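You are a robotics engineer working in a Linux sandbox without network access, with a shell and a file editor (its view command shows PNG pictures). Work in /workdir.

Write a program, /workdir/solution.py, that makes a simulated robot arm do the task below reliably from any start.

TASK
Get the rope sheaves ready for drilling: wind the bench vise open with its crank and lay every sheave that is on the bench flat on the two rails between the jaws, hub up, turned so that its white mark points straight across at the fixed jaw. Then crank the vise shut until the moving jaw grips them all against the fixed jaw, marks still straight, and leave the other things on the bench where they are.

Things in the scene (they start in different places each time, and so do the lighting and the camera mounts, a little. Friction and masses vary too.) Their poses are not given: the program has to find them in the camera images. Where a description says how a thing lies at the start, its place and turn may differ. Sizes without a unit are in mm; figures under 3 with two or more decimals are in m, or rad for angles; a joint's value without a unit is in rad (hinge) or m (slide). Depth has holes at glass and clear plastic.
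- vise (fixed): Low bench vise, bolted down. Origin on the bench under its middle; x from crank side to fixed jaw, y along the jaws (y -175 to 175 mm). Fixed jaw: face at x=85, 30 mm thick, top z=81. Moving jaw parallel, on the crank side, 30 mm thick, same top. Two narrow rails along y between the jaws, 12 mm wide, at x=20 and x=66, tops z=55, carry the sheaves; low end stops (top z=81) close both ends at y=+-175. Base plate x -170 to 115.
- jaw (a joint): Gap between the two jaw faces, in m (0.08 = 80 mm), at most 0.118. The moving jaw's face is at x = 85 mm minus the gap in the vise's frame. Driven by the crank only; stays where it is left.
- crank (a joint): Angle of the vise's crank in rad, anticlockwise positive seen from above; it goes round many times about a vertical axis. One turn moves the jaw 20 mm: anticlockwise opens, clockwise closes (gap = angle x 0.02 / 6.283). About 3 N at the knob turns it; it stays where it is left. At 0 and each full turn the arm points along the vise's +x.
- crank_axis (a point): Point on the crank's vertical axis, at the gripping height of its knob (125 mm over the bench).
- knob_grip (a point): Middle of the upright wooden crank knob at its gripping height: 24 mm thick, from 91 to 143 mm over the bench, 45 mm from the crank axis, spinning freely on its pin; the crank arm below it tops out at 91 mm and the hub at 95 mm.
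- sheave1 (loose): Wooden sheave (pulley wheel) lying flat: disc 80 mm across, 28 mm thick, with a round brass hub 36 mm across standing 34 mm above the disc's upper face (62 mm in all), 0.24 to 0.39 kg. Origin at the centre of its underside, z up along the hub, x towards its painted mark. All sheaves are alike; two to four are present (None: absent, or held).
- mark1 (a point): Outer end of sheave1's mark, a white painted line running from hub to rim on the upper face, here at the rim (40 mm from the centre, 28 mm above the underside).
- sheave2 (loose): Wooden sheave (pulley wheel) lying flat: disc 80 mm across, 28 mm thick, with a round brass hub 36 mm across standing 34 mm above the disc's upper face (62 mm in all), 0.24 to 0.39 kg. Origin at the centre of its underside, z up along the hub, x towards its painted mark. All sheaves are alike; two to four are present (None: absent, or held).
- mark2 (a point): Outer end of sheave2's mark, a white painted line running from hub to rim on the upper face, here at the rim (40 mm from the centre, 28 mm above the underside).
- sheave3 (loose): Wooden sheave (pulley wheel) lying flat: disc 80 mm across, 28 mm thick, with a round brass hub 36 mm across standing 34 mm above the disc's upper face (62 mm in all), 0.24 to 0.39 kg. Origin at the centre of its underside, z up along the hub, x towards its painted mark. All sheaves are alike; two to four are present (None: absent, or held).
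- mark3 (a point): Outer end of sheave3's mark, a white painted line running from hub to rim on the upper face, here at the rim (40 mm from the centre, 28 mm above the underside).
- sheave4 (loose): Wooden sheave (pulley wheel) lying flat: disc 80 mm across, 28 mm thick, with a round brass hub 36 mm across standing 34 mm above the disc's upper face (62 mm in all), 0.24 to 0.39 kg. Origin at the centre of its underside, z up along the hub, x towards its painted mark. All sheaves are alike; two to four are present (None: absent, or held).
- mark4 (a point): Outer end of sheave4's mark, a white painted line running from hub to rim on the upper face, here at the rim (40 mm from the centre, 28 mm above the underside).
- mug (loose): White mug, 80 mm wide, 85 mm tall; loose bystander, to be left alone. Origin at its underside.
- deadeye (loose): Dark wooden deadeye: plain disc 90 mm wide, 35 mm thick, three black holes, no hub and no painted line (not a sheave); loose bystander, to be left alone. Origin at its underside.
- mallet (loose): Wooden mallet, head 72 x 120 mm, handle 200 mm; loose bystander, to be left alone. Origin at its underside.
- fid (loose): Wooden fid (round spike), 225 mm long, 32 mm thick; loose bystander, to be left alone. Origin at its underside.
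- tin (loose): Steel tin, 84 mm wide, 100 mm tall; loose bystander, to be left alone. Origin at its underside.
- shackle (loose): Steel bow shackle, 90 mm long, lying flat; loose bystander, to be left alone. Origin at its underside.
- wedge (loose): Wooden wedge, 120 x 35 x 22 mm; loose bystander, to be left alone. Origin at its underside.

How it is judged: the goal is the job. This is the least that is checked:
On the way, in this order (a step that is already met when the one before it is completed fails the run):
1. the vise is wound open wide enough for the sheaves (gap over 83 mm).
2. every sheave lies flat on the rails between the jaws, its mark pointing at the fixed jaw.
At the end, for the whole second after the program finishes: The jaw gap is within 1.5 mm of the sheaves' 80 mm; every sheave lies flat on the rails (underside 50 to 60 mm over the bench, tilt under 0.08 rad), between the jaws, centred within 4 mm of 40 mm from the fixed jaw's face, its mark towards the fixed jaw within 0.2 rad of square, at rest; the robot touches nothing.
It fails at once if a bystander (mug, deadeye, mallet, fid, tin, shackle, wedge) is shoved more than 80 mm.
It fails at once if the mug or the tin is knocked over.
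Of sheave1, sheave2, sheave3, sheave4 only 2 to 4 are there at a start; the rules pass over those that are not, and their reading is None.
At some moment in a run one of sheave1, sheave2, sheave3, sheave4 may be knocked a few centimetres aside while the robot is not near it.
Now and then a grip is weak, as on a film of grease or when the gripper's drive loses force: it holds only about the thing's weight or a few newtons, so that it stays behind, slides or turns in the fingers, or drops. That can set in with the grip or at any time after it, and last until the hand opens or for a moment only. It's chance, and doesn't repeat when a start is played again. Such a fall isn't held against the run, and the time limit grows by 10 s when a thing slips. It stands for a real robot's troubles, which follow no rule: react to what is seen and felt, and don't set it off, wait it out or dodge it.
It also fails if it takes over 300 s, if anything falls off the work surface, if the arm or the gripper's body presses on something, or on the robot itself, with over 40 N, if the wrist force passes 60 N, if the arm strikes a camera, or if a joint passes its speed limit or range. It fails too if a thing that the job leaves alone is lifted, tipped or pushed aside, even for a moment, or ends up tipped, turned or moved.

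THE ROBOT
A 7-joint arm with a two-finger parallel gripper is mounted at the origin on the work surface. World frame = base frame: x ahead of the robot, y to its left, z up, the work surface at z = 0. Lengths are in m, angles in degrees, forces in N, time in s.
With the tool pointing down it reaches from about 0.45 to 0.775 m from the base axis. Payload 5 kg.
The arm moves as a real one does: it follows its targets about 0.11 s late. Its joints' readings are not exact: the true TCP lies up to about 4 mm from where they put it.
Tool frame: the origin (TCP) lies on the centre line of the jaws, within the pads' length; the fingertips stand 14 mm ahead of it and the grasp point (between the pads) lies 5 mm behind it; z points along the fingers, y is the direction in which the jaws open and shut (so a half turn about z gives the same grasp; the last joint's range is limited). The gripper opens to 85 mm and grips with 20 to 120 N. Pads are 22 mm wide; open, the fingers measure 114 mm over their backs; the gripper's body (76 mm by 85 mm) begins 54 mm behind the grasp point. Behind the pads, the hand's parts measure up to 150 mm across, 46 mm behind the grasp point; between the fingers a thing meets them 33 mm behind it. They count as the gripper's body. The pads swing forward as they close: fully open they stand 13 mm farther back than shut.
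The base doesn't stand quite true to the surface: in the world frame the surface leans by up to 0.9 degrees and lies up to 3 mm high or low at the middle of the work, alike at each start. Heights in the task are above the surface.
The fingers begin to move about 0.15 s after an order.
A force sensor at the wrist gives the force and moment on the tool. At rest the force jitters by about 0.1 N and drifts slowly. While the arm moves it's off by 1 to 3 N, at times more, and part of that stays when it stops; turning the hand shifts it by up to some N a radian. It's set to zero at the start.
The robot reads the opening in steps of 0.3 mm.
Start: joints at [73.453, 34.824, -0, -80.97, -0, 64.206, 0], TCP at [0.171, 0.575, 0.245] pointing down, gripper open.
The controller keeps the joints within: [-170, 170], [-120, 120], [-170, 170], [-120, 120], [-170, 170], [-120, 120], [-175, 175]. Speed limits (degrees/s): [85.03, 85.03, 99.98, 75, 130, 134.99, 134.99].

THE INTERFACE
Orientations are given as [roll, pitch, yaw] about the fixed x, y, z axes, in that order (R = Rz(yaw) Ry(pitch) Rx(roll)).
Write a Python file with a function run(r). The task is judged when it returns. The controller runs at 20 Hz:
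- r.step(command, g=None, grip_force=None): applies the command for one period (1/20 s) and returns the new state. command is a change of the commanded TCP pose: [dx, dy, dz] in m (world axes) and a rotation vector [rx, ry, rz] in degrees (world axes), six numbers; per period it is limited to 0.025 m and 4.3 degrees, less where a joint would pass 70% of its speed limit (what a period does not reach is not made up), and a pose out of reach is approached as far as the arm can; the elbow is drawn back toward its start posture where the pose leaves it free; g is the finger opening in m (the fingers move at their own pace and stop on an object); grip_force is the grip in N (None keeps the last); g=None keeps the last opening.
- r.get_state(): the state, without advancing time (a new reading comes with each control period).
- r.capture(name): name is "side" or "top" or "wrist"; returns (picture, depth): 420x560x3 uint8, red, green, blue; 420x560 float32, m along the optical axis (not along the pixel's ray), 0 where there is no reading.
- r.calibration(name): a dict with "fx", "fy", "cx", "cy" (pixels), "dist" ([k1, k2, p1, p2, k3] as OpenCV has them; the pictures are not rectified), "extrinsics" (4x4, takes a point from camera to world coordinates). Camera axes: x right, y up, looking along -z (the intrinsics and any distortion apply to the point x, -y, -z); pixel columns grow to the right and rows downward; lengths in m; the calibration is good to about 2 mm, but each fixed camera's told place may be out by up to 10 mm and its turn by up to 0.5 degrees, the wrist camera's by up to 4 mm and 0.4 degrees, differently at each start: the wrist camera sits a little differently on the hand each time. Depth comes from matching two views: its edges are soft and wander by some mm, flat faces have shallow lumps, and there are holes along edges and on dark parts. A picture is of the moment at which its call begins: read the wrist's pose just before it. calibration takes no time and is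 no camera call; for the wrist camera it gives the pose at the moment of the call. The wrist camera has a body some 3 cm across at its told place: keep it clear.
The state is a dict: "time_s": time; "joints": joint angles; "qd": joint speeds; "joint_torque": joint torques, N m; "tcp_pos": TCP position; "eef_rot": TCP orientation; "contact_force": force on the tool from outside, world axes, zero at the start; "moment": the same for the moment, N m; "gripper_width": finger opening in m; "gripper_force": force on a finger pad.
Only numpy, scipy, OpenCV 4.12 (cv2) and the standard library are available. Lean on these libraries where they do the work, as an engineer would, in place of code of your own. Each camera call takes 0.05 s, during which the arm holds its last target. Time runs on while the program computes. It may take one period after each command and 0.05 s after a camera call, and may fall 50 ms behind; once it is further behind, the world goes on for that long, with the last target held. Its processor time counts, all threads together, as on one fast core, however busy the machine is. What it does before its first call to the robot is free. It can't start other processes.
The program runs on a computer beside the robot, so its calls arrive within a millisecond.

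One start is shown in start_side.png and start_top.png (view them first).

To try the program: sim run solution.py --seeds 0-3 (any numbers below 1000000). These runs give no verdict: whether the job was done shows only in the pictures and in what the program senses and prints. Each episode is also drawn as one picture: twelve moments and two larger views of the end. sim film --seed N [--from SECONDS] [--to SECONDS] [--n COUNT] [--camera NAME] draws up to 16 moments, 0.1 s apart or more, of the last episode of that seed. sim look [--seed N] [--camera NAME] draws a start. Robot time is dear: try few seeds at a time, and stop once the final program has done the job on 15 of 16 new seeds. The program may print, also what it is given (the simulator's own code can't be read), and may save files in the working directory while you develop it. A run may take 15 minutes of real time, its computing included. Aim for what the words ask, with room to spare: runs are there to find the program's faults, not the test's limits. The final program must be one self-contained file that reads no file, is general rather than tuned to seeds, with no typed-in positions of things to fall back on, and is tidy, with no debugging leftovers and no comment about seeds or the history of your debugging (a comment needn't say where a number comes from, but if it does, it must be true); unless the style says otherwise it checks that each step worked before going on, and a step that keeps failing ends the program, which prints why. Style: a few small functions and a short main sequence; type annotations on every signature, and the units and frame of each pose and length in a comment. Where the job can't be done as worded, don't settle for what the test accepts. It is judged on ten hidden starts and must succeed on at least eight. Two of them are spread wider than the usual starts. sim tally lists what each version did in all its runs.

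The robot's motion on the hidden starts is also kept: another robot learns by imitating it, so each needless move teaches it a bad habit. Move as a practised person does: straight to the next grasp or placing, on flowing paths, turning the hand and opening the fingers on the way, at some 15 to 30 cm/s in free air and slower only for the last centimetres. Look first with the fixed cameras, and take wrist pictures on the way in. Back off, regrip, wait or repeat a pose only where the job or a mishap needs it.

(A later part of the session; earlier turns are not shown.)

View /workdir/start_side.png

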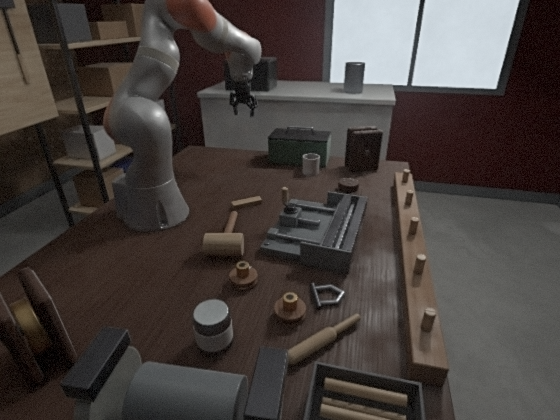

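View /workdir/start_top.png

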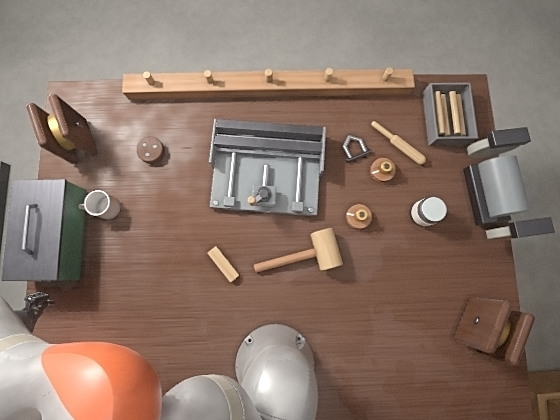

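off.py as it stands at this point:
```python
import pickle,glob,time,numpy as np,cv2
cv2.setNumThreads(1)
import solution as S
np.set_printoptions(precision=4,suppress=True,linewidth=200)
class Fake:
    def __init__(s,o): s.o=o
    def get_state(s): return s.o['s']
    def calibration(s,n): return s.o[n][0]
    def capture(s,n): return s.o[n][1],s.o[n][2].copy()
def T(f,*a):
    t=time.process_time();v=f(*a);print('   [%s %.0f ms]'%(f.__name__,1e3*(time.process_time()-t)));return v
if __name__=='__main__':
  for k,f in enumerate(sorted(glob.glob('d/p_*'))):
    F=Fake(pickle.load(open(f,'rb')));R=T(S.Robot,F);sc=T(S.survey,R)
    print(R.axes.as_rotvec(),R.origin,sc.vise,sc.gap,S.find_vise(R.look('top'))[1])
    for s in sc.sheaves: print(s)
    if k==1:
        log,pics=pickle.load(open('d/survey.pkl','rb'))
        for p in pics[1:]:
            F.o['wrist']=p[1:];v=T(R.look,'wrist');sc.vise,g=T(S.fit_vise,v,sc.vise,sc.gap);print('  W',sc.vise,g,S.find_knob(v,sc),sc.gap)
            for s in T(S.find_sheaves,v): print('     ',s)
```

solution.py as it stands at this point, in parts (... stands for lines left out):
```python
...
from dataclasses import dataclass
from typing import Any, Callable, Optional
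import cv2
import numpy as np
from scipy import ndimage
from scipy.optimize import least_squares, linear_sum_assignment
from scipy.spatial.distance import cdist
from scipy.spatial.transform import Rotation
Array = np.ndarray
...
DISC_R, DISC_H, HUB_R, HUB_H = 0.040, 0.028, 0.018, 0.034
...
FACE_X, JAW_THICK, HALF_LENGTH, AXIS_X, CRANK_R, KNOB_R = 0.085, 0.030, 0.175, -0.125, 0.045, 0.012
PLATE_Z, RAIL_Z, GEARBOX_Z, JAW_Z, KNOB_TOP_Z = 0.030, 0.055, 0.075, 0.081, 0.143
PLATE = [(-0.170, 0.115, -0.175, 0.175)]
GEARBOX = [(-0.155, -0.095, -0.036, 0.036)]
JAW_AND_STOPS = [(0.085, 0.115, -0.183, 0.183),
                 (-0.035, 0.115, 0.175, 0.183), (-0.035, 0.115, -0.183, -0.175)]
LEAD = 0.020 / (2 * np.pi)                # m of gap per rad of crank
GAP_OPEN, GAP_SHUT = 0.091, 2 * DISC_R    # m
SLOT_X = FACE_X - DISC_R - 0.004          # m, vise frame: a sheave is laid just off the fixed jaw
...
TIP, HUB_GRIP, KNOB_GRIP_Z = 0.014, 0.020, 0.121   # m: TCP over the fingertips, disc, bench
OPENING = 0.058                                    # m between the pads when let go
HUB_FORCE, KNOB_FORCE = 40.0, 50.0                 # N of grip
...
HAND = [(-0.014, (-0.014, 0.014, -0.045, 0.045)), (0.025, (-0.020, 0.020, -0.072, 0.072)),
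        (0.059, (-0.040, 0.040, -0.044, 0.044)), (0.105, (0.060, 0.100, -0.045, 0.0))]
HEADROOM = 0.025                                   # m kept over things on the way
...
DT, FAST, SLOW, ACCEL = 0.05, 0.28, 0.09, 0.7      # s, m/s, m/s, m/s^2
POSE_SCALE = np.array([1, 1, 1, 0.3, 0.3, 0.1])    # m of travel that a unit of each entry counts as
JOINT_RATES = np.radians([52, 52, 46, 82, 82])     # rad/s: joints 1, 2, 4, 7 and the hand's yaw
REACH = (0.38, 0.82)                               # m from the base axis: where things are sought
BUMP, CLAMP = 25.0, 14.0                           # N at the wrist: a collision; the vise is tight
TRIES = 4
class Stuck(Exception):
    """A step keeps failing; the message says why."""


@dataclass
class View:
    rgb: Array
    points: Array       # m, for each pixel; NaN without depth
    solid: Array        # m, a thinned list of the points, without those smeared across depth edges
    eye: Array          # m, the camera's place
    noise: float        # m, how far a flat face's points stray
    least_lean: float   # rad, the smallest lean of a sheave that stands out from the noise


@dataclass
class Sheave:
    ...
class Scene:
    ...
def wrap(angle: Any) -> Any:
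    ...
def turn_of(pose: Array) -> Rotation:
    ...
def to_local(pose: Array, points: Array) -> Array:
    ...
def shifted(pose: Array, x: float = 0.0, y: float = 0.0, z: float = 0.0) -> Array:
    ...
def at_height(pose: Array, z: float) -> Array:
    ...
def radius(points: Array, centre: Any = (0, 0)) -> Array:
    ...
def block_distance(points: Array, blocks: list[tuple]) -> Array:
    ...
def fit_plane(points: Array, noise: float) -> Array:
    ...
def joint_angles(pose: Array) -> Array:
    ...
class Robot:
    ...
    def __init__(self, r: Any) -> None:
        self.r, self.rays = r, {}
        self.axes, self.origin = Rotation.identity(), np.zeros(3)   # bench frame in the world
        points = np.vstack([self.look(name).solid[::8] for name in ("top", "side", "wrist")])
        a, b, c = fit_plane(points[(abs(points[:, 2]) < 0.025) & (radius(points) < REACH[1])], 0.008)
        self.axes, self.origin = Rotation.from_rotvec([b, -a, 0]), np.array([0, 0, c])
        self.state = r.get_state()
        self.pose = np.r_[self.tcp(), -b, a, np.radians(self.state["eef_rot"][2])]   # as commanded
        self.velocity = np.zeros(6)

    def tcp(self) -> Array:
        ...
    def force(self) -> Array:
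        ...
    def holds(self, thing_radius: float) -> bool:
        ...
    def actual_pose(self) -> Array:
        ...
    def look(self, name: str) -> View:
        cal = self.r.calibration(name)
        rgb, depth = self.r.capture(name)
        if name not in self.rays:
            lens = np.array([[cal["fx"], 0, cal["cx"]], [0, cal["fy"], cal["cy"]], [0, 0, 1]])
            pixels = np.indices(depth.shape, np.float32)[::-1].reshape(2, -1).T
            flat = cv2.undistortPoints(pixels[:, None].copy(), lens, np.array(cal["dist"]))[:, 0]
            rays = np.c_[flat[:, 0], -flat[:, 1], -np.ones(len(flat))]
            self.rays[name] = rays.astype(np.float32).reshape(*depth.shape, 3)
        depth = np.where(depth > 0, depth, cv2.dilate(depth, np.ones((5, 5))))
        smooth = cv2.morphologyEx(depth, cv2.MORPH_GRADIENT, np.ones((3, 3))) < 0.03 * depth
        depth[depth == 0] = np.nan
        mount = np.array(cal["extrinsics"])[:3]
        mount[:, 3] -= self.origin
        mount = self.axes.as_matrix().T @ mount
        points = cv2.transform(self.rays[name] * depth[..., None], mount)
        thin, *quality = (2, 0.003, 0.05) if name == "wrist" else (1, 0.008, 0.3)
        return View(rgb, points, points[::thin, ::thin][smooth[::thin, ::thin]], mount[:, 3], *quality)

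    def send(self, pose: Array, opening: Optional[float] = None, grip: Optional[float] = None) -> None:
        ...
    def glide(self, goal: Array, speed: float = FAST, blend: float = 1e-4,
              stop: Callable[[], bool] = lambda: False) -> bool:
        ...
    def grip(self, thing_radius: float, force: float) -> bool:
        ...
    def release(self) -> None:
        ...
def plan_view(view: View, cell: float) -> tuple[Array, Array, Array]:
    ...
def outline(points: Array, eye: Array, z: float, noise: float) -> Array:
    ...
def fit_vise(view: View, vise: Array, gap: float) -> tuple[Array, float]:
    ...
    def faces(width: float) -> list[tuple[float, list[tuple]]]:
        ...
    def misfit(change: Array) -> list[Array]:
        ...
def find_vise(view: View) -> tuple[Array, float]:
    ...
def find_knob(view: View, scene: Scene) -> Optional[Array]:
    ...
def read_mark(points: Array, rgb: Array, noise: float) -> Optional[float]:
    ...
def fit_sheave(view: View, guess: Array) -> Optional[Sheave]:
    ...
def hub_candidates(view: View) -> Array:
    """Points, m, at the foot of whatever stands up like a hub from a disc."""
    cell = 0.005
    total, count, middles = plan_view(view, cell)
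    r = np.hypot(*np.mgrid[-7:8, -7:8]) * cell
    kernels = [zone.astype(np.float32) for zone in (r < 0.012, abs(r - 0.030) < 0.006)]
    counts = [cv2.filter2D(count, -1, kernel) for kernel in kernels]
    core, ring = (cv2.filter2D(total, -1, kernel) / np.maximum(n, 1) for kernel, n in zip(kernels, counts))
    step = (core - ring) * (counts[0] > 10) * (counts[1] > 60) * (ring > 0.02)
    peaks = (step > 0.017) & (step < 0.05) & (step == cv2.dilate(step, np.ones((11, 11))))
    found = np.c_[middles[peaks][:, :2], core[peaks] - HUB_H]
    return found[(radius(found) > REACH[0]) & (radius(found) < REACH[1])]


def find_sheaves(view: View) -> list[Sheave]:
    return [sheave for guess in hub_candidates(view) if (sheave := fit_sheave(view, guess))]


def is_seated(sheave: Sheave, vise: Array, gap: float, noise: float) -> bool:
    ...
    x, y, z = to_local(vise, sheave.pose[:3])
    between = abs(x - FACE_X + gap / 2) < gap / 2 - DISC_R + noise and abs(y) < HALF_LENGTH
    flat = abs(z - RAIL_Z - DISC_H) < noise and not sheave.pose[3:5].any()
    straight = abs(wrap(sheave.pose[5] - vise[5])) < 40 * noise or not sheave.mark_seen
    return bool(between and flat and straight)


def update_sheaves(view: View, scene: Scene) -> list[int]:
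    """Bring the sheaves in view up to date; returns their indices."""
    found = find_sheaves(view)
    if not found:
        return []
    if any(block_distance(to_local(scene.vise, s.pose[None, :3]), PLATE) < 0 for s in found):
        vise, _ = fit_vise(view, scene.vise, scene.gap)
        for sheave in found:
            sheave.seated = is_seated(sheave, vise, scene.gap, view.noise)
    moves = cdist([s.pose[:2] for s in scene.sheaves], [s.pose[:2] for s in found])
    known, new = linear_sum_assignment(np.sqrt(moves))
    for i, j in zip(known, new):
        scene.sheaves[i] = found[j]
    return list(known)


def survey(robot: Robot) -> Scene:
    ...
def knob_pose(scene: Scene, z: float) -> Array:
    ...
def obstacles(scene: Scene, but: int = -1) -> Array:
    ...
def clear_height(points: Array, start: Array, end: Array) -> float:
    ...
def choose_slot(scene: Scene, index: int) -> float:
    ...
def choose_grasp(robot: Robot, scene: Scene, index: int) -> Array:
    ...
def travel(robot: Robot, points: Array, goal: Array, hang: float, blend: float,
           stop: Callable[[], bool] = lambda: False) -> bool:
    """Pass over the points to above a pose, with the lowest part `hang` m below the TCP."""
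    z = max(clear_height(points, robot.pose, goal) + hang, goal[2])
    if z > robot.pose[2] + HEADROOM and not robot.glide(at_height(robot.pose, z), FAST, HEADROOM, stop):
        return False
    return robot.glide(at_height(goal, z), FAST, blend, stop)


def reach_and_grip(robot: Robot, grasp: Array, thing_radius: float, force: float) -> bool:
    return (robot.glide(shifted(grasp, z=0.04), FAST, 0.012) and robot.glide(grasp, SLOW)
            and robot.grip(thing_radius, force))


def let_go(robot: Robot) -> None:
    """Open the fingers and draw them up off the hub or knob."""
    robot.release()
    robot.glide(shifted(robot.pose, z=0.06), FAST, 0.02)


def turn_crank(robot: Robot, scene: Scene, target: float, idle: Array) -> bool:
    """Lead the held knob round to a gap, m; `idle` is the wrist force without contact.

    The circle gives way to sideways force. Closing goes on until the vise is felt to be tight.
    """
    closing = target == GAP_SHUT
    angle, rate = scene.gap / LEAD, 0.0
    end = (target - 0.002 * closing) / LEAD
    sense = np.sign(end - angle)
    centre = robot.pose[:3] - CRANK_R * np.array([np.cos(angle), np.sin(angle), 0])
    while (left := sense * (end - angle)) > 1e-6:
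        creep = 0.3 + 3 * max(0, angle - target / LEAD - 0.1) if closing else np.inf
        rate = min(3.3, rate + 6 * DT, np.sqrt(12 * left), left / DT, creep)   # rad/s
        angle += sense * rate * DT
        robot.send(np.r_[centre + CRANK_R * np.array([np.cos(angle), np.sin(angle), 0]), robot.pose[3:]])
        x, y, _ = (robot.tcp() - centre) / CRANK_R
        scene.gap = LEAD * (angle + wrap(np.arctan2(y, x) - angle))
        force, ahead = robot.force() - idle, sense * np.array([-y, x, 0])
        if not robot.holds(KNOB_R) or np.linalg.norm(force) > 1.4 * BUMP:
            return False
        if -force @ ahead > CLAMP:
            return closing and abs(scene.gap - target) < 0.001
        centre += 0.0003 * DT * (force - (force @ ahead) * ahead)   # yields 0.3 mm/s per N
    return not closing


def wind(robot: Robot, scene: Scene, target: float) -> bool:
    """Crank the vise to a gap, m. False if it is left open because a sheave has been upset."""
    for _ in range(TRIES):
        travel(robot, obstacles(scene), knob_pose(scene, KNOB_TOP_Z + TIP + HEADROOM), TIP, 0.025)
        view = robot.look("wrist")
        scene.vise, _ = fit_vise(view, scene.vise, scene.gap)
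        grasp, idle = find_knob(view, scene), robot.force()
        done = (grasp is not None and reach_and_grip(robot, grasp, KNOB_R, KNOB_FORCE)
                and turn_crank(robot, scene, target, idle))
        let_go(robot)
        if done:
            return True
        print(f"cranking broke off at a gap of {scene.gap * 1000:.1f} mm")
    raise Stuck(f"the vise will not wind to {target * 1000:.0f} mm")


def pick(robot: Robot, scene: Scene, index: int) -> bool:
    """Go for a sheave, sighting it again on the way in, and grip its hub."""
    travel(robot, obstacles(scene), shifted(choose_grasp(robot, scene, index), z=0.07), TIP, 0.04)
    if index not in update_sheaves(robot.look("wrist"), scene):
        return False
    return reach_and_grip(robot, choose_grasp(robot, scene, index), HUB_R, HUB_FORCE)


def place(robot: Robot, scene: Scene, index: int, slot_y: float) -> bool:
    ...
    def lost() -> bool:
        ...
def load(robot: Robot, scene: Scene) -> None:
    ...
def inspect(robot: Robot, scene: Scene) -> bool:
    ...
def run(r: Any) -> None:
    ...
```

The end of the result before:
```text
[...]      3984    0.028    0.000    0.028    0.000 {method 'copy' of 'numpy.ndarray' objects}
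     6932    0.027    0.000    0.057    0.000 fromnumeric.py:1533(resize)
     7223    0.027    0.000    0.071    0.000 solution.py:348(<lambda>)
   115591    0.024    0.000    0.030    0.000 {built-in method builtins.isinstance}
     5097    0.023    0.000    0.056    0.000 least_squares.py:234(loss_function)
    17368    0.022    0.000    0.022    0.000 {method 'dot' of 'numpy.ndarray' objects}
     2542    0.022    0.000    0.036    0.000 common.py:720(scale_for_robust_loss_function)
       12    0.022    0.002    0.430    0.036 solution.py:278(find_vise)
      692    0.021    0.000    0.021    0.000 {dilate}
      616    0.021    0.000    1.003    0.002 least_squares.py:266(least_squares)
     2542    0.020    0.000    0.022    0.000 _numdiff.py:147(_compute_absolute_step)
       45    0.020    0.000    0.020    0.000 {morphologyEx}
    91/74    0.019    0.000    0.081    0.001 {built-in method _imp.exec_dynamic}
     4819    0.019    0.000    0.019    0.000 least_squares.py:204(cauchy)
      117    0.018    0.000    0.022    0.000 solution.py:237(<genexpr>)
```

```bash
cd /workdir; cat > ed.py <<'E'
s=open('solution.py').read()
def rep(a,b):
    global s
    assert s.count(a)==1,a
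    s=s.replace(a,b); open('solution.py','w').write(s)
E
python3 - <<'E'
from ed import rep
rep("""        points = np.vstack([self.look""","""        self.state = r.get_state()
        self.pose = np.r_[self.tcp(), 0, 0, np.radians(self.state["eef_rot"][2])]   # as commanded
        points = np.vstack([self.look""")
rep("""        self.state = r.get_state()
        self.pose = np.r_[self.tcp(), -b, a, np.radians(self.state["eef_rot"][2])]   # as commanded
        self.velocity = np.zeros(6)
""","""        self.pose, self.velocity = np.r_[self.tcp(), -b, a, self.pose[5]], np.zeros(6)
""")
rep("        cal = self.r.calibration(name)\n","        hand, cal = self.actual_pose(), self.r.calibration(name)\n")
rep("""        return View(rgb, points, points[::thin, ::thin][smooth[::thin, ::thin]], mount[:, 3], *quality)""",
"""        solid = points[::thin, ::thin][smooth[::thin, ::thin]]
        x, y, z = to_local(hand, solid).T
        own = (abs(x) < 0.045) & (abs(y) < 0.08) & (z > np.where(abs(y) > 0.021, -TIP - 0.004, 0.025))
        return View(rgb, points, solid[~own], mount[:, 3], *quality)""")
rep("without those smeared across depth edges","without the hand and smeared edges")
rep("""    r = np.hypot(*np.mgrid[-7:8, -7:8]) * cell
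    kernels = [zone.astype(np.float32) for zone in (r < 0.012, abs(r - 0.030) < 0.006)]
    counts = [cv2.filter2D(count, -1, kernel) for kernel in kernels]
    core, ring = (cv2.filter2D(total, -1, kernel) / np.maximum(n, 1) for kernel, n in zip(kernels, counts))
    step = (core - ring) * (counts[0] > 10) * (counts[1] > 60) * (ring > 0.02)
    peaks = (step > 0.017) & (step < 0.05) & (step == cv2.dilate(step, np.ones((11, 11))))
    found = np.c_[middles[peaks][:, :2], core[peaks] - HUB_H]
""","""    ring = (abs(np.hypot(*np.mgrid[-7:8, -7:8]) * cell - 0.032) < 0.004).astype(np.uint8)
    sums, counts = (cv2.boxFilter(grid, -1, (3, 3), normalize=False) for grid in (total, count))
    middles[..., 2] = heights = sums / np.maximum(counts, 1) * (counts > 5)
    proud = (heights - cv2.dilate(heights, ring) > 0.010) & (heights > 0.045)
    number, labels = cv2.connectedComponents(proud.astype(np.uint8))
    tops, labels = middles[proud], labels[proud]
    found = np.array([tops[labels == k].mean(axis=0) - [0, 0, HUB_H] for k in range(1, number)]).reshape(-1, 3)
""")
rep("""    return [sheave for guess in hub_candidates(view) if (sheave := fit_sheave(view, guess))]
""","""    found: list[Sheave] = []
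    for guess in hub_candidates(view):
        if all(radius(guess, s.pose) > DISC_R for s in found) and (sheave := fit_sheave(view, guess)):
            found.append(sheave)
    return found
""")
rep("shifted(robot.pose, z=0.06), FAST, 0.02)","shifted(robot.pose, z=0.065), FAST, 0.018)")
E
cat > tail.py <<'E'

import pickle as _pk, time as _t, builtins as _b
class _Rec:
    def __init__(s,r): s.r=r; s.log=[]; s.pics=[]; s.ev=[]
    def get_state(s): return s.r.get_state()
    def calibration(s,n): return s.r.calibration(n)
    def capture(s,n):
        st,c=s.r.get_state(),s.r.calibration(n); im,d=s.r.capture(n); s.pics.append((n,st,c,im,d)); return im,d
    def step(s,c,g=None,f=None):
        st=s.r.step(c,g,f); s.log.append((np.array(c),g,st)); return st
_run=run
def run(r):
    R=_Rec(r); np.set_printoptions(precision=4,suppress=True,linewidth=200)
    def tr(name,show):
        f=globals()[name]
        def w(*a,**k):
            t=r.get_state()['time_s']; v=f(*a,**k); print('%.2f-%.2f'%(t,r.get_state()['time_s']),name,show(a,v)); return v
        globals()[name]=w
    sh=lambda s:'%s%s%s'%(s.pose,'M' if s.mark_seen else '-','S' if s.seated else '-')
    tr('survey',lambda a,v:(v.vise,round(v.gap,4),[sh(s) for s in v.sheaves]))
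    tr('turn_crank',lambda a,v:(v,round(a[1].gap,4)))
    tr('reach_and_grip',lambda a,v:(v,a[1]))
    tr('place',lambda a,v:(v,a[1].vise))
    tr('update_sheaves',lambda a,v:(R.pics[-1][0],[(int(i),sh(a[1].sheaves[i])) for i in v]))
    tr('inspect',lambda a,v:(v,[np.r_[to_local(a[1].vise,s.pose[:3]),wrap(s.pose[5]-a[1].vise[5])] for s in a[1].sheaves]))
    if '_hook' in globals(): _hook(R)
    try: _run(R)
    finally:
        n='d/r_%d.pkl'%(_t.time_ns()//1000000%10**8); print(n); _pk.dump((R.log,R.pics),open(n,'wb'))
E
export OMP_NUM_THREADS=1 OPENBLAS_NUM_THREADS=1; python3 off.py | grep -v -e look -e fit_vise -e Robot -e ' W ' | cut -c1-120
```

```text
   [survey 271 ms]
[-0.0109  0.0056  0.    ] [0.     0.     0.0013] [ 0.5932  0.0116  0.0009  0.      0.     -0.1256] 0.03806968267811103 0
Sheave(pose=array([ 0.3657,  0.3818,  0.0296,  0.    , -0.    , -0.1897]), mark_seen=True, seated=False)
Sheave(pose=array([ 0.5512, -0.2425,  0.0286,  0.    , -0.    ,  2.4182]), mark_seen=True, seated=False)
Sheave(pose=array([ 0.6118,  0.3123,  0.0308, -0.    ,  0.    ,  1.3961]), mark_seen=True, seated=False)
   [survey 312 ms]
[-0.0075  0.0027  0.    ] [ 0.      0.     -0.0017] [ 0.6363 -0.0301 -0.0037  0.      0.      0.1019] 0.0284970535673004
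Sheave(pose=array([ 0.3927,  0.3652,  0.0255, -0.    ,  0.    ,  1.2751]), mark_seen=True, seated=False)
Sheave(pose=array([ 0.4301, -0.4456,  0.0243, -0.    ,  0.    ,  1.9375]), mark_seen=True, seated=False)
Sheave(pose=array([ 0.4825,  0.2576,  0.0282,  0.    , -0.    , -2.7178]), mark_seen=True, seated=False)
Sheave(pose=array([ 0.5105, -0.3007,  0.0253, -0.    ,  0.    ,  2.5378]), mark_seen=True, seated=False)
   [find_sheaves 29 ms]
      Sheave(pose=array([ 0.4002,  0.3516,  0.0289, -0.    ,  0.    ,  1.9401]), mark_seen=False, seated=False)
      Sheave(pose=array([ 0.4853,  0.2405,  0.0291, -0.    ,  0.    , -2.7976]), mark_seen=True, seated=False)
   [find_sheaves 22 ms]
      Sheave(pose=array([ 0.4853,  0.2414,  0.0294, -0.    ,  0.    , -2.7803]), mark_seen=True, seated=False)
   [find_sheaves 30 ms]
      Sheave(pose=array([ 0.4859,  0.2411,  0.0296, -0.    , -0.    , -2.7971]), mark_seen=True, seated=False)
      Sheave(pose=array([ 0.5126, -0.3101,  0.0318, -0.    , -0.    ,  2.5999]), mark_seen=True, seated=False)
   [find_sheaves 26 ms]
   [find_sheaves 37 ms]
      Sheave(pose=array([0.4019, 0.3525, 0.0293, 0.    , 0.    , 2.2596]), mark_seen=False, seated=False)
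      Sheave(pose=array([ 0.4343, -0.4604,  0.0337, -0.    ,  0.    ,  1.9002]), mark_seen=True, seated=False)
      Sheave(pose=array([ 0.4855,  0.2404,  0.0295, -0.    ,  0.    , -2.784 ]), mark_seen=True, seated=False)
      Sheave(pose=array([ 0.5126, -0.3128,  0.0328, -0.    , -0.    ,  2.5459]), mark_seen=True, seated=False)
   [find_sheaves 6 ms]
   [find_sheaves 33 ms]
      Sheave(pose=array([ 0.4001,  0.3482,  0.0285, -0.    , -0.    ,  1.3618]), mark_seen=True, seated=False)
      Sheave(pose=array([ 0.4852,  0.2375,  0.0293, -0.    , -0.    , -2.7926]), mark_seen=True, seated=False)
   [find_sheaves 14 ms]
      Sheave(pose=array([ 0.4003,  0.3475,  0.0282, -0.    , -0.    ,  1.353 ]), mark_seen=True, seated=False)
      Sheave(pose=array([ 0.4857,  0.2371,  0.0293, -0.    ,  0.    , -2.7972]), mark_seen=True, seated=False)
   [find_sheaves 12 ms]
      Sheave(pose=array([ 0.4006,  0.3477,  0.0283, -0.    , -0.    ,  2.6982]), mark_seen=False, seated=False)
   [survey 170 ms]
[-0.0135 -0.0048  0.    ] [0.     0.     0.0009] [ 0.5939  0.0499  0.0017  0.      0.     -0.077 ] 0.0338269856432856 0.
Sheave(pose=array([ 0.572 , -0.2992,  0.0303,  0.    ,  0.    , -2.454 ]), mark_seen=True, seated=False)
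Sheave(pose=array([ 0.5774,  0.4112,  0.0305,  0.    , -0.    , -0.5122]), mark_seen=True, seated=False)
   [survey 168 ms]
[-0.0134  0.0038  0.    ] [ 0.      0.     -0.0025] [ 0.6074 -0.1004 -0.0041  0.      0.     -0.0942] 0.0338764049627719
Sheave(pose=array([ 0.341 , -0.3346,  0.0258,  0.    ,  0.    ,  1.7997]), mark_seen=True, seated=False)
Sheave(pose=array([ 0.4199,  0.3838,  0.0271,  0.    , -0.    , -2.2843]), mark_seen=True, seated=False)
Sheave(pose=array([ 0.4703, -0.3873,  0.0256, -0.    ,  0.    ,  2.6642]), mark_seen=True, seated=False)
   [survey 178 ms]
[-0.0103  0.0002  0.    ] [ 0.      0.     -0.0007] [ 0.6187  0.0036 -0.0037  0.      0.     -0.0639] 0.0285049971292567
Sheave(pose=array([ 0.3634, -0.4549,  0.0254,  0.    , -0.    ,  0.6251]), mark_seen=True, seated=False)
Sheave(pose=array([ 0.3789,  0.2869,  0.0221, -0.    ,  0.    , -0.5568]), mark_seen=True, seated=False)
Sheave(pose=array([ 0.5306, -0.2473,  0.0253, -0.    , -0.    , -2.1752]), mark_seen=True, seated=False)
   [survey 163 ms]
[-0.0142  0.0006  0.    ] [0.     0.     0.0032] [ 0.6397 -0.0268 -0.0024  0.      0.      0.0556] 0.03924199993573925 0
Sheave(pose=array([0.379 , 0.2824, 0.0276, 0.    , 0.    , 0.3016]), mark_seen=True, seated=False)
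Sheave(pose=array([ 0.4342, -0.2915,  0.0266, -0.    , -0.    ,  2.7958]), mark_seen=True, seated=False)
Sheave(pose=array([ 0.4466, -0.4391,  0.0254,  0.    , -0.    , -2.1396]), mark_seen=True, seated=False)
Sheave(pose=array([ 0.5553,  0.2173,  0.0277, -0.    ,  0.    , -1.2893]), mark_seen=True, seated=False)
```

```bash
cd /workdir; python3 - <<'E'
from ed import rep
rep("""        scene.sheaves[i] = found[j]
""","""        if not found[j].mark_seen and moves[i, j] < 0.025:
            found[j].pose[5] = scene.sheaves[i].pose[5]
        scene.sheaves[i] = found[j]
""")
E
cat > go.sh <<'E'
cat solution.py $2 tail.py > dev.py; sim run dev.py --seeds $1
E
cat > lg.py <<'E'
import sys,pickle,numpy as np
np.set_printoptions(precision=4,suppress=True,linewidth=200)
log,pics=pickle.load(open(sys.argv[1],'rb'));a,b,k=float(sys.argv[2]),float(sys.argv[3]),int(sys.argv[4])
for c,g,s in [l for l in log if a<=l[2]['time_s']<=b][::k]: print('%.2f'%s['time_s'],s['tcp_pos'],'%.0f'%s['eef_rot'][2],'v%.2f'%(np.linalg.norm(c[:3])*20),s['contact_force'].round(1),'%.4f %.0f'%(s['gripper_width'],s['gripper_force']))
E
sh go.sh 1
```

```text
seed 1: stopped at 112.09 s: the program stopped with an error, or used up its computing time (112.09 s, 0.24 s of it while the program computed)
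  peaks (forces smoothed over 0.04 s; joint_speed as a share of its limit): {'wrist_N': 47.52, 'joint_speed': 0.62}
  printed:
    0.15-0.34 survey (array([ 0.6365, -0.0315, -0.0034,  0.    ,  0.    ,  0.1055]), np.float64(0.0283), ['[ 0.3956  0.3656  0.0265 -0.      0.      1.35  ]M-', '[ 0.4308 -0.4469  0.0236  0.      0.      1.9522]M-', '[ 0.4831  0.2569  0.0256  0.     -0.     -2.7686]M-', '[ 0.51   -0.3002  0.0255  0.     -0.      2.5497]M-'])
    2.94-4.14 reach_and_grip (True, array([ 0.4814, -0.0374,  0.1293,  0.    ,  0.    ,  0.1054]))
    4.14-10.54 turn_crank (True, np.float64(0.0908))
    12.74-12.74 update_sheaves ('wrist', [(3, '[ 0.51   -0.3136  0.0325 -0.      0.      2.614 ]M-')])
    12.74-14.29 reach_and_grip (True, array([ 0.51  , -0.3136,  0.0525, -0.    ,  0.    ,  1.9794]))
    14.29-17.64 place (True, array([ 0.6446, -0.0462,  0.0042,  0.    ,  0.    ,  0.109 ]))
    18.29-18.29 update_sheaves ('wrist', [(3, '[ 0.69   -0.0816  0.087  -0.     -0.      0.113 ]MS')])
    19.94-19.94 update_sheaves ('wrist', [(0, '[ 0.4066  0.3486  0.029  -0.     -0.      1.35  ]--'), (2, '[ 0.4915  0.2377  0.0298 -0.     -0.     -2.8048]M-')])
    19.94-21.39 reach_and_grip (True, array([ 0.4915,  0.2377,  0.0498, -0.    , -0.    , -2.1675]))
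    21.39-24.99 place (True, array([ 0.6427, -0.0483,  0.003 ,  0.    ,  0.    ,  0.1102]))
    25.64-25.64 update_sheaves ('wrist', [(2, '[ 0.6769  0.0013  0.0861 -0.      0.      0.1339]MS')])
    27.29-27.29 update_sheaves ('wrist', [(0, '[ 0.4012  0.3497  0.0289  0.     -0.      1.3577]M-')])
    27.29-28.74 reach_and_grip (True, array([ 0.4012,  0.3497,  0.0489,  0.    , -0.    ,  0.8043]))
    28.74-31.49 place (True, array([ 0.6458, -0.0467,  0.0033,  0.    ,  0.    ,  0.11  ]))
    32.14-32.19 update_sheaves ('wrist', [(0, '[ 0.6719  0.0864  0.0861 -0.     -0.      0.1099]MS'), (2, '[ 0.6805  0.0022  0.0864 -0.     -0.      0.1384]MS'), (3, '[ 0.6911 -0.0818  0.087   0.     -0.      0.1228]MS')])
    34.44-34.44 update_sheaves ('wrist', [(1, '[ 0.4328 -0.4604  0.0336 -0.     -0.      1.9913]M-')])
    34.44-35.84 reach_and_grip (True, array([ 0.4328, -0.4604,  0.0536, -0.    , -0.    ,  1.4526]))
    35.84-39.04 place (True, array([ 0.644 , -0.0462,  0.0043,  0.    ,  0.    ,  0.1084]))
    39.69-39.69 update_sheaves ('wrist', [(1, '[ 0.6994 -0.1675  0.0873 -0.     -0.      0.093 ]MS')])
    40.94-42.19 reach_and_grip (True, array([ 0.4801, -0.0735,  0.1239,  0.    ,  0.    ,  0.1111]))
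    42.19-44.59 turn_crank (np.True_, np.float64(0.0798))
    45.84-45.89 update_sheaves ('wrist', [(0, '[ 0.6752  0.0878  0.0853 -0.      0.      0.0957]MS'), (1, '[ 0.7025 -0.1668  0.0867 -0.      0.      0.0945]MS'), (2, '[ 0.6844  0.0036  0.0858 -0.      0.      0.133 ]MS'), (3, '[ 0.6957 -0.0806  0.0863 -0.      0.      0.1172]M-')])
    45.29-45.89 inspect (False, [array([ 0.0467,  0.1294,  0.0824, -0.0154]), array([ 0.0456, -0.1267,  0.0838, -0.0165]), array([0.0465, 0.0446, 0.0829, 0.0219]), array([ 0.0484, -0.0402,  0.0834,  0.0062])])
    46.29-47.54 reach_and_grip (True, array([ 0.5679, -0.0568,  0.124 ,  0.    ,  0.    ,  0.1095]))
    47.54-48.24 turn_crank (False, np.float64(0.0836))
    cranking broke off at a gap of 83.6 mm
    48.99-50.34 reach_and_grip (True, array([ 0.5258, -0.0147,  0.1239,  0.    ,  0.    ,  0.1095]))
    50.34-50.79 turn_crank (False, np.float64(0.0855))
    cranking broke off at a gap of 85.5 mm
    51.54-52.89 reach_and_grip (True, array([ 0.501 , -0.0206,  0.1238,  0.    ,  0.    ,  0.1092]))
    52.89-53.84 turn_crank (True, np.float64(0.0909))
    55.49-55.49 update_sheaves ('wrist', [(1, '[ 0.7086 -0.1683  0.0869 -0.      0.      0.1511]M-'), (2, '[ 0.6891  0.0061  0.0859 -0.      0.      0.0409]M-'), (3, '[ 0.6942 -0.0806  0.0865 -0.     -0.      0.1103]MS')])
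    55.49-56.74 reach_and_grip (True, array([ 0.6942, -0.0806,  0.1065, -0.    , -0.    ,  0.1462]))
    56.74-57.84 place (True, array([ 0.6433, -0.0471,  0.0038,  0.    ,  0.    ,  0.109 ]))
    58.49-58.49 update_sheaves ('wrist', [(1, '[ 0.7023 -0.1675  0.0873 -0.     -0.      0.0982]MS'), (2, '[ 0.6894  0.0055  0.0863 -0.     -0.      0.0677]M-'), (3, '[ 0.6861 -0.0832  0.0867 -0.     -0.      0.1146]MS')])
    58.89-58.89 update_sheaves ('wrist', [(0, '[ 0.6752  0.0873  0.0859 -0.     -0.      0.1027]MS'), (1, '[ 0.7032 -0.1678  0.0873 -0.     -0.      0.1086]MS'), (2, '[ 0.6835  0.0032  0.0862 -0.     -0.      0.1234]MS'), (3, '[ 0.6867 -0.0831  0.0869 -0.      0.      0.1095]MS')])
    58.89-60.09 reach_and_grip (True, array([ 0.6835,  0.0032,  0.1062, -0.    , -0.    ,  0.0919]))
    60.09-61.19 place (True, array([ 0.6439, -0.0471,  0.0037,  0.    ,  0.    ,  0.1099]))
    61.84-61.84 update_sheaves ('wrist', [(0, '[ 0.6841  0.0967  0.086  -0.     -0.     -0.2307]M-'), (1, '[ 0.7028 -0.1678  0.0875 -0.      0.      0.1036]MS'), (2, '[ 0.6795  0.0025  0.0863 -0.      0.      0.13  ]MS'), (3, '[ 0.6868 -0.0834  0.0869 -0.      0.      0.1176]MS')])
    62.24-62.24 update_sheaves ('wrist', [(0, '[ 0.6772  0.0879  0.0858 -0.     -0.      0.0841]MS'), (1, '[ 0.7042 -0.1677  0.0874 -0.     -0.      0.1051]MS'), (2, '[ 0.6798  0.0027  0.0863 -0.     -0.      0.1189]MS'), (3, '[ 0.687  -0.0832  0.087  -0.     -0.      0.1148]MS')])
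    62.24-63.49 reach_and_grip (True, array([ 0.6772,  0.0879,  0.1058, -0.    , -0.    ,  0.0417]))
    63.49-64.64 place (True, array([ 0.6448, -0.0473,  0.0035,  0.    ,  0.    ,  0.1103]))
    65.29-65.29 update_sheaves ('wrist', [(0, '[ 0.6684  0.0878  0.0859 -0.     -0.      0.1444]MS'), (2, '[ 0.6801  0.0026  0.0864 -0.     -0.      0.1205]MS'), (3, '[ 0.6878 -0.0834  0.087  -0.      0.      0.1177]MS')])
    66.39-67.64 reach_and_grip (True, array([ 0.4814, -0.0718,  0.1238,  0.    ,  0.    ,  0.1093]))
    67.64-69.94 turn_crank (np.True_, np.float64(0.0799))
    71.19-71.19 update_sheaves ('wrist', [(0, '[ 0.6745  0.0895  0.0854 -0.     -0.      0.1201]MS'), (1, '[ 0.7037 -0.1671  0.0867 -0.     -0.      0.1045]MS'), (2, '[ 0.6846  0.0037  0.0857 -0.      0.      0.1217]MS'), (3, '[ 0.6964 -0.082   0.0862 -0.      0.      0.1237]M-')])
    70.64-71.19 inspect (False, [array([0.0456, 0.1316, 0.0826, 0.0108]), array([ 0.0466, -0.1266,  0.0839, -0.0048]), array([0.0463, 0.0452, 0.0829, 0.0124]), array([ 0.0487, -0.0413,  0.0834,  0.0144])])
    71.59-72.84 reach_and_grip (True, array([ 0.5674, -0.0567,  0.124 ,  0.    ,  0.    ,  0.1089]))
    72.84-73.54 turn_crank (False, np.float64(0.0836))
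    cranking broke off at a gap of 83.6 mm
    74.29-75.64 reach_and_grip (True, array([ 0.5252, -0.0146,  0.1239,  0.    ,  0.    ,  0.1096]))
    75.64-76.09 turn_crank (False, np.float64(0.0856))
    cranking broke off at a gap of 85.6 mm
    76.84-78.19 reach_and_grip (True, array([ 0.5005, -0.0208,  0.1238,  0.    ,  0.    ,  0.1102]))
    78.19-79.14 turn_crank (True, np.float64(0.0909))
    80.79-80.79 update_sheaves ('wrist', [(1, '[ 0.7092 -0.1694  0.087  -0.      0.      0.1973]M-'), (2, '[ 0.6895  0.0059  0.086  -0.      0.      0.0449]M-'), (3, '[ 0.6944 -0.0817  0.0865 -0.      0.      0.1036]MS')])
    80.79-82.04 reach_and_grip (True, array([ 0.6944, -0.0817,  0.1065, -0.    ,  0.    ,  0.1446]))
    82.04-83.14 place (True, array([ 0.6432, -0.0473,  0.0038,  0.    ,  0.    ,  0.1096]))
    83.79-83.79 update_sheaves ('wrist', [(1, '[ 0.7025 -0.1677  0.0874 -0.      0.      0.1029]MS'), (2, '[ 0.6835  0.0034  0.0862 -0.      0.      0.1103]MS'), (3, '[ 0.6861 -0.0835  0.0868 -0.     -0.      0.126 ]MS')])
    84.89-86.14 reach_and_grip (True, array([ 0.4817, -0.0764,  0.1239,  0.    ,  0.    ,  0.1102]))
    86.14-88.54 turn_crank (np.True_, np.float64(0.0798))
    89.79-89.84 update_sheaves ('wrist', [(0, '[ 0.6748  0.0894  0.0854 -0.      0.      0.1286]MS'), (1, '[ 0.7032 -0.1667  0.0866 -0.     -0.      0.0906]MS'), (2, '[ 0.6854  0.0039  0.0859 -0.      0.      0.1156]M-'), (3, '[ 0.6954 -0.0824  0.0863 -0.     -0.      0.1373]M-')])
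    89.24-89.84 inspect (False, [array([0.047 , 0.1312, 0.0825, 0.0184]), array([ 0.0471, -0.1266,  0.0837, -0.0196]), array([0.0482, 0.045 , 0.083 , 0.0055]), array([ 0.0486, -0.0419,  0.0834,  0.0271])])
    90.24-91.49 reach_and_grip (True, array([ 0.5674, -0.0567,  0.1241,  0.    ,  0.    ,  0.1087]))
    91.49-92.19 turn_crank (False, np.float64(0.0836))
    cranking broke off at a gap of 83.6 mm
    92.94-94.29 reach_and_grip (True, array([ 0.5254, -0.0151,  0.1239,  0.    ,  0.    ,  0.11  ]))
    94.29-94.79 turn_crank (False, np.float64(0.0859))
    cranking broke off at a gap of 85.9 mm
    95.54-96.89 reach_and_gripTraceback (most recent call last):
      File "/workdir/dev.py", line 646, in run
        n='d/r_%d.pkl'%(_t.time_ns()//1000000%10**8); print(n); _pk.dump((R.log,R.pics),open(n,'wb'))
                                                                ~~~~~~~~^^^^^^^^^^^^^^^^^^^^^^^^^^^^^
    OSError: [Errno 27] File too large
     (True, array([ 0.4952, -0.0241,  0.1238,  0.    ,  0.    ,  0.1087]))
    96.89-97.79 turn_crank (True, np.float64(0.0909))
    99.44-99.44 update_sheaves ('wrist', [(0, '[ 0.679   0.0881  0.0855 -0.     -0.      0.1893]M-'), (1, '[ 0.703  -0.1675  0.0868 -0.      0.      0.1078]MS'), (2, '[ 0.6893  0.0043  0.0859 -0.     -0.      0.1042]M-'), (3, '[ 0.6941 -0.0821  0.0864 -0.     -0.      0.1153]MS')])
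    99.44-100.69 reach_and_grip (True, array([ 0.6941, -0.0821,  0.1064, -0.    , -0.    ,  0.1441]))
    100.69-101.79 place (True, array([ 0.6433, -0.047 ,  0.0039,  0.    ,  0.    ,  0.1087]))
    102.44-102.44 update_sheaves ('wrist', [(1, '[ 0.7024 -0.1677  0.0873 -0.     -0.      0.1035]MS'), (2, '[ 0.6838  0.0034  0.0863 -0.     -0.      0.1141]MS'), (3, '[ 0.6863 -0.0833  0.0868 -0.     -0.      0.1295]MS')])
    103.14-103.14 update_sheaves ('wrist', [(0, '[ 0.6749  0.0893  0.0859 -0.     -0.      0.1148]MS'), (1, '[ 0.7029 -0.1678  0.0874 -0.     -0.      0.1014]MS'), (2, '[ 0.6841  0.0031  0.0863 -0.     -0.      0.1204]MS'), (3, '[ 0.6871 -0.0834  0.0871 -0.      0.      0.1248]MS')])
    103.14-104.34 reach_and_grip (True, array([ 0.6749,  0.0893,  0.1059, -0.    , -0.    ,  0.2188]))
    104.34-105.49 place (True, array([ 0.6442, -0.0473,  0.0035,  0.    ,  0.    ,  0.1092]))
    106.14-106.14 update_sheaves ('wrist', [(0, '[ 0.6696  0.0878  0.0859 -0.     -0.      0.1459]MS'), (2, '[ 0.6841  0.0026  0.0865 -0.      0.      0.1327]MS'), (3, '[ 0.6875 -0.0837  0.087  -0.     -0.      0.1387]MS')])
    107.24-108.49 reach_and_grip (True, array([ 0.4814, -0.0725,  0.1238,  0.    ,  0.    ,  0.1103]))
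    108.49-110.84 turn_crank (np.True_, np.float64(0.0798))
    112.09-112.09 update_sheaves ('wrist', [(0, '[ 0.6742  0.0892  0.0855 -0.      0.      0.1317]MS'), (1, '[ 0.7027 -0.167   0.0866 -0.     -0.      0.1005]MS'), (2, '[ 0.6848  0.0043  0.0857 -0.      0.      0.1041]MS'), (3, '[ 0.6973 -0.0818  0.0864 -0.     -0.      0.1333]M-')])
    111.54-112.09 inspect (False, [array([0.0458, 0.131 , 0.0826, 0.0215]), array([ 0.0459, -0.1267,  0.0838, -0.0098]), array([ 0.0469,  0.0455,  0.0829, -0.0062]), array([ 0.0499, -0.0415,  0.0836,  0.0231])])
    stopped: the sheaves do not stay seated when the vise shuts
    d/r_17278428.pkl
seed 1 drawn, picture: /workdir/pics/film_8_1.png
1 run
```

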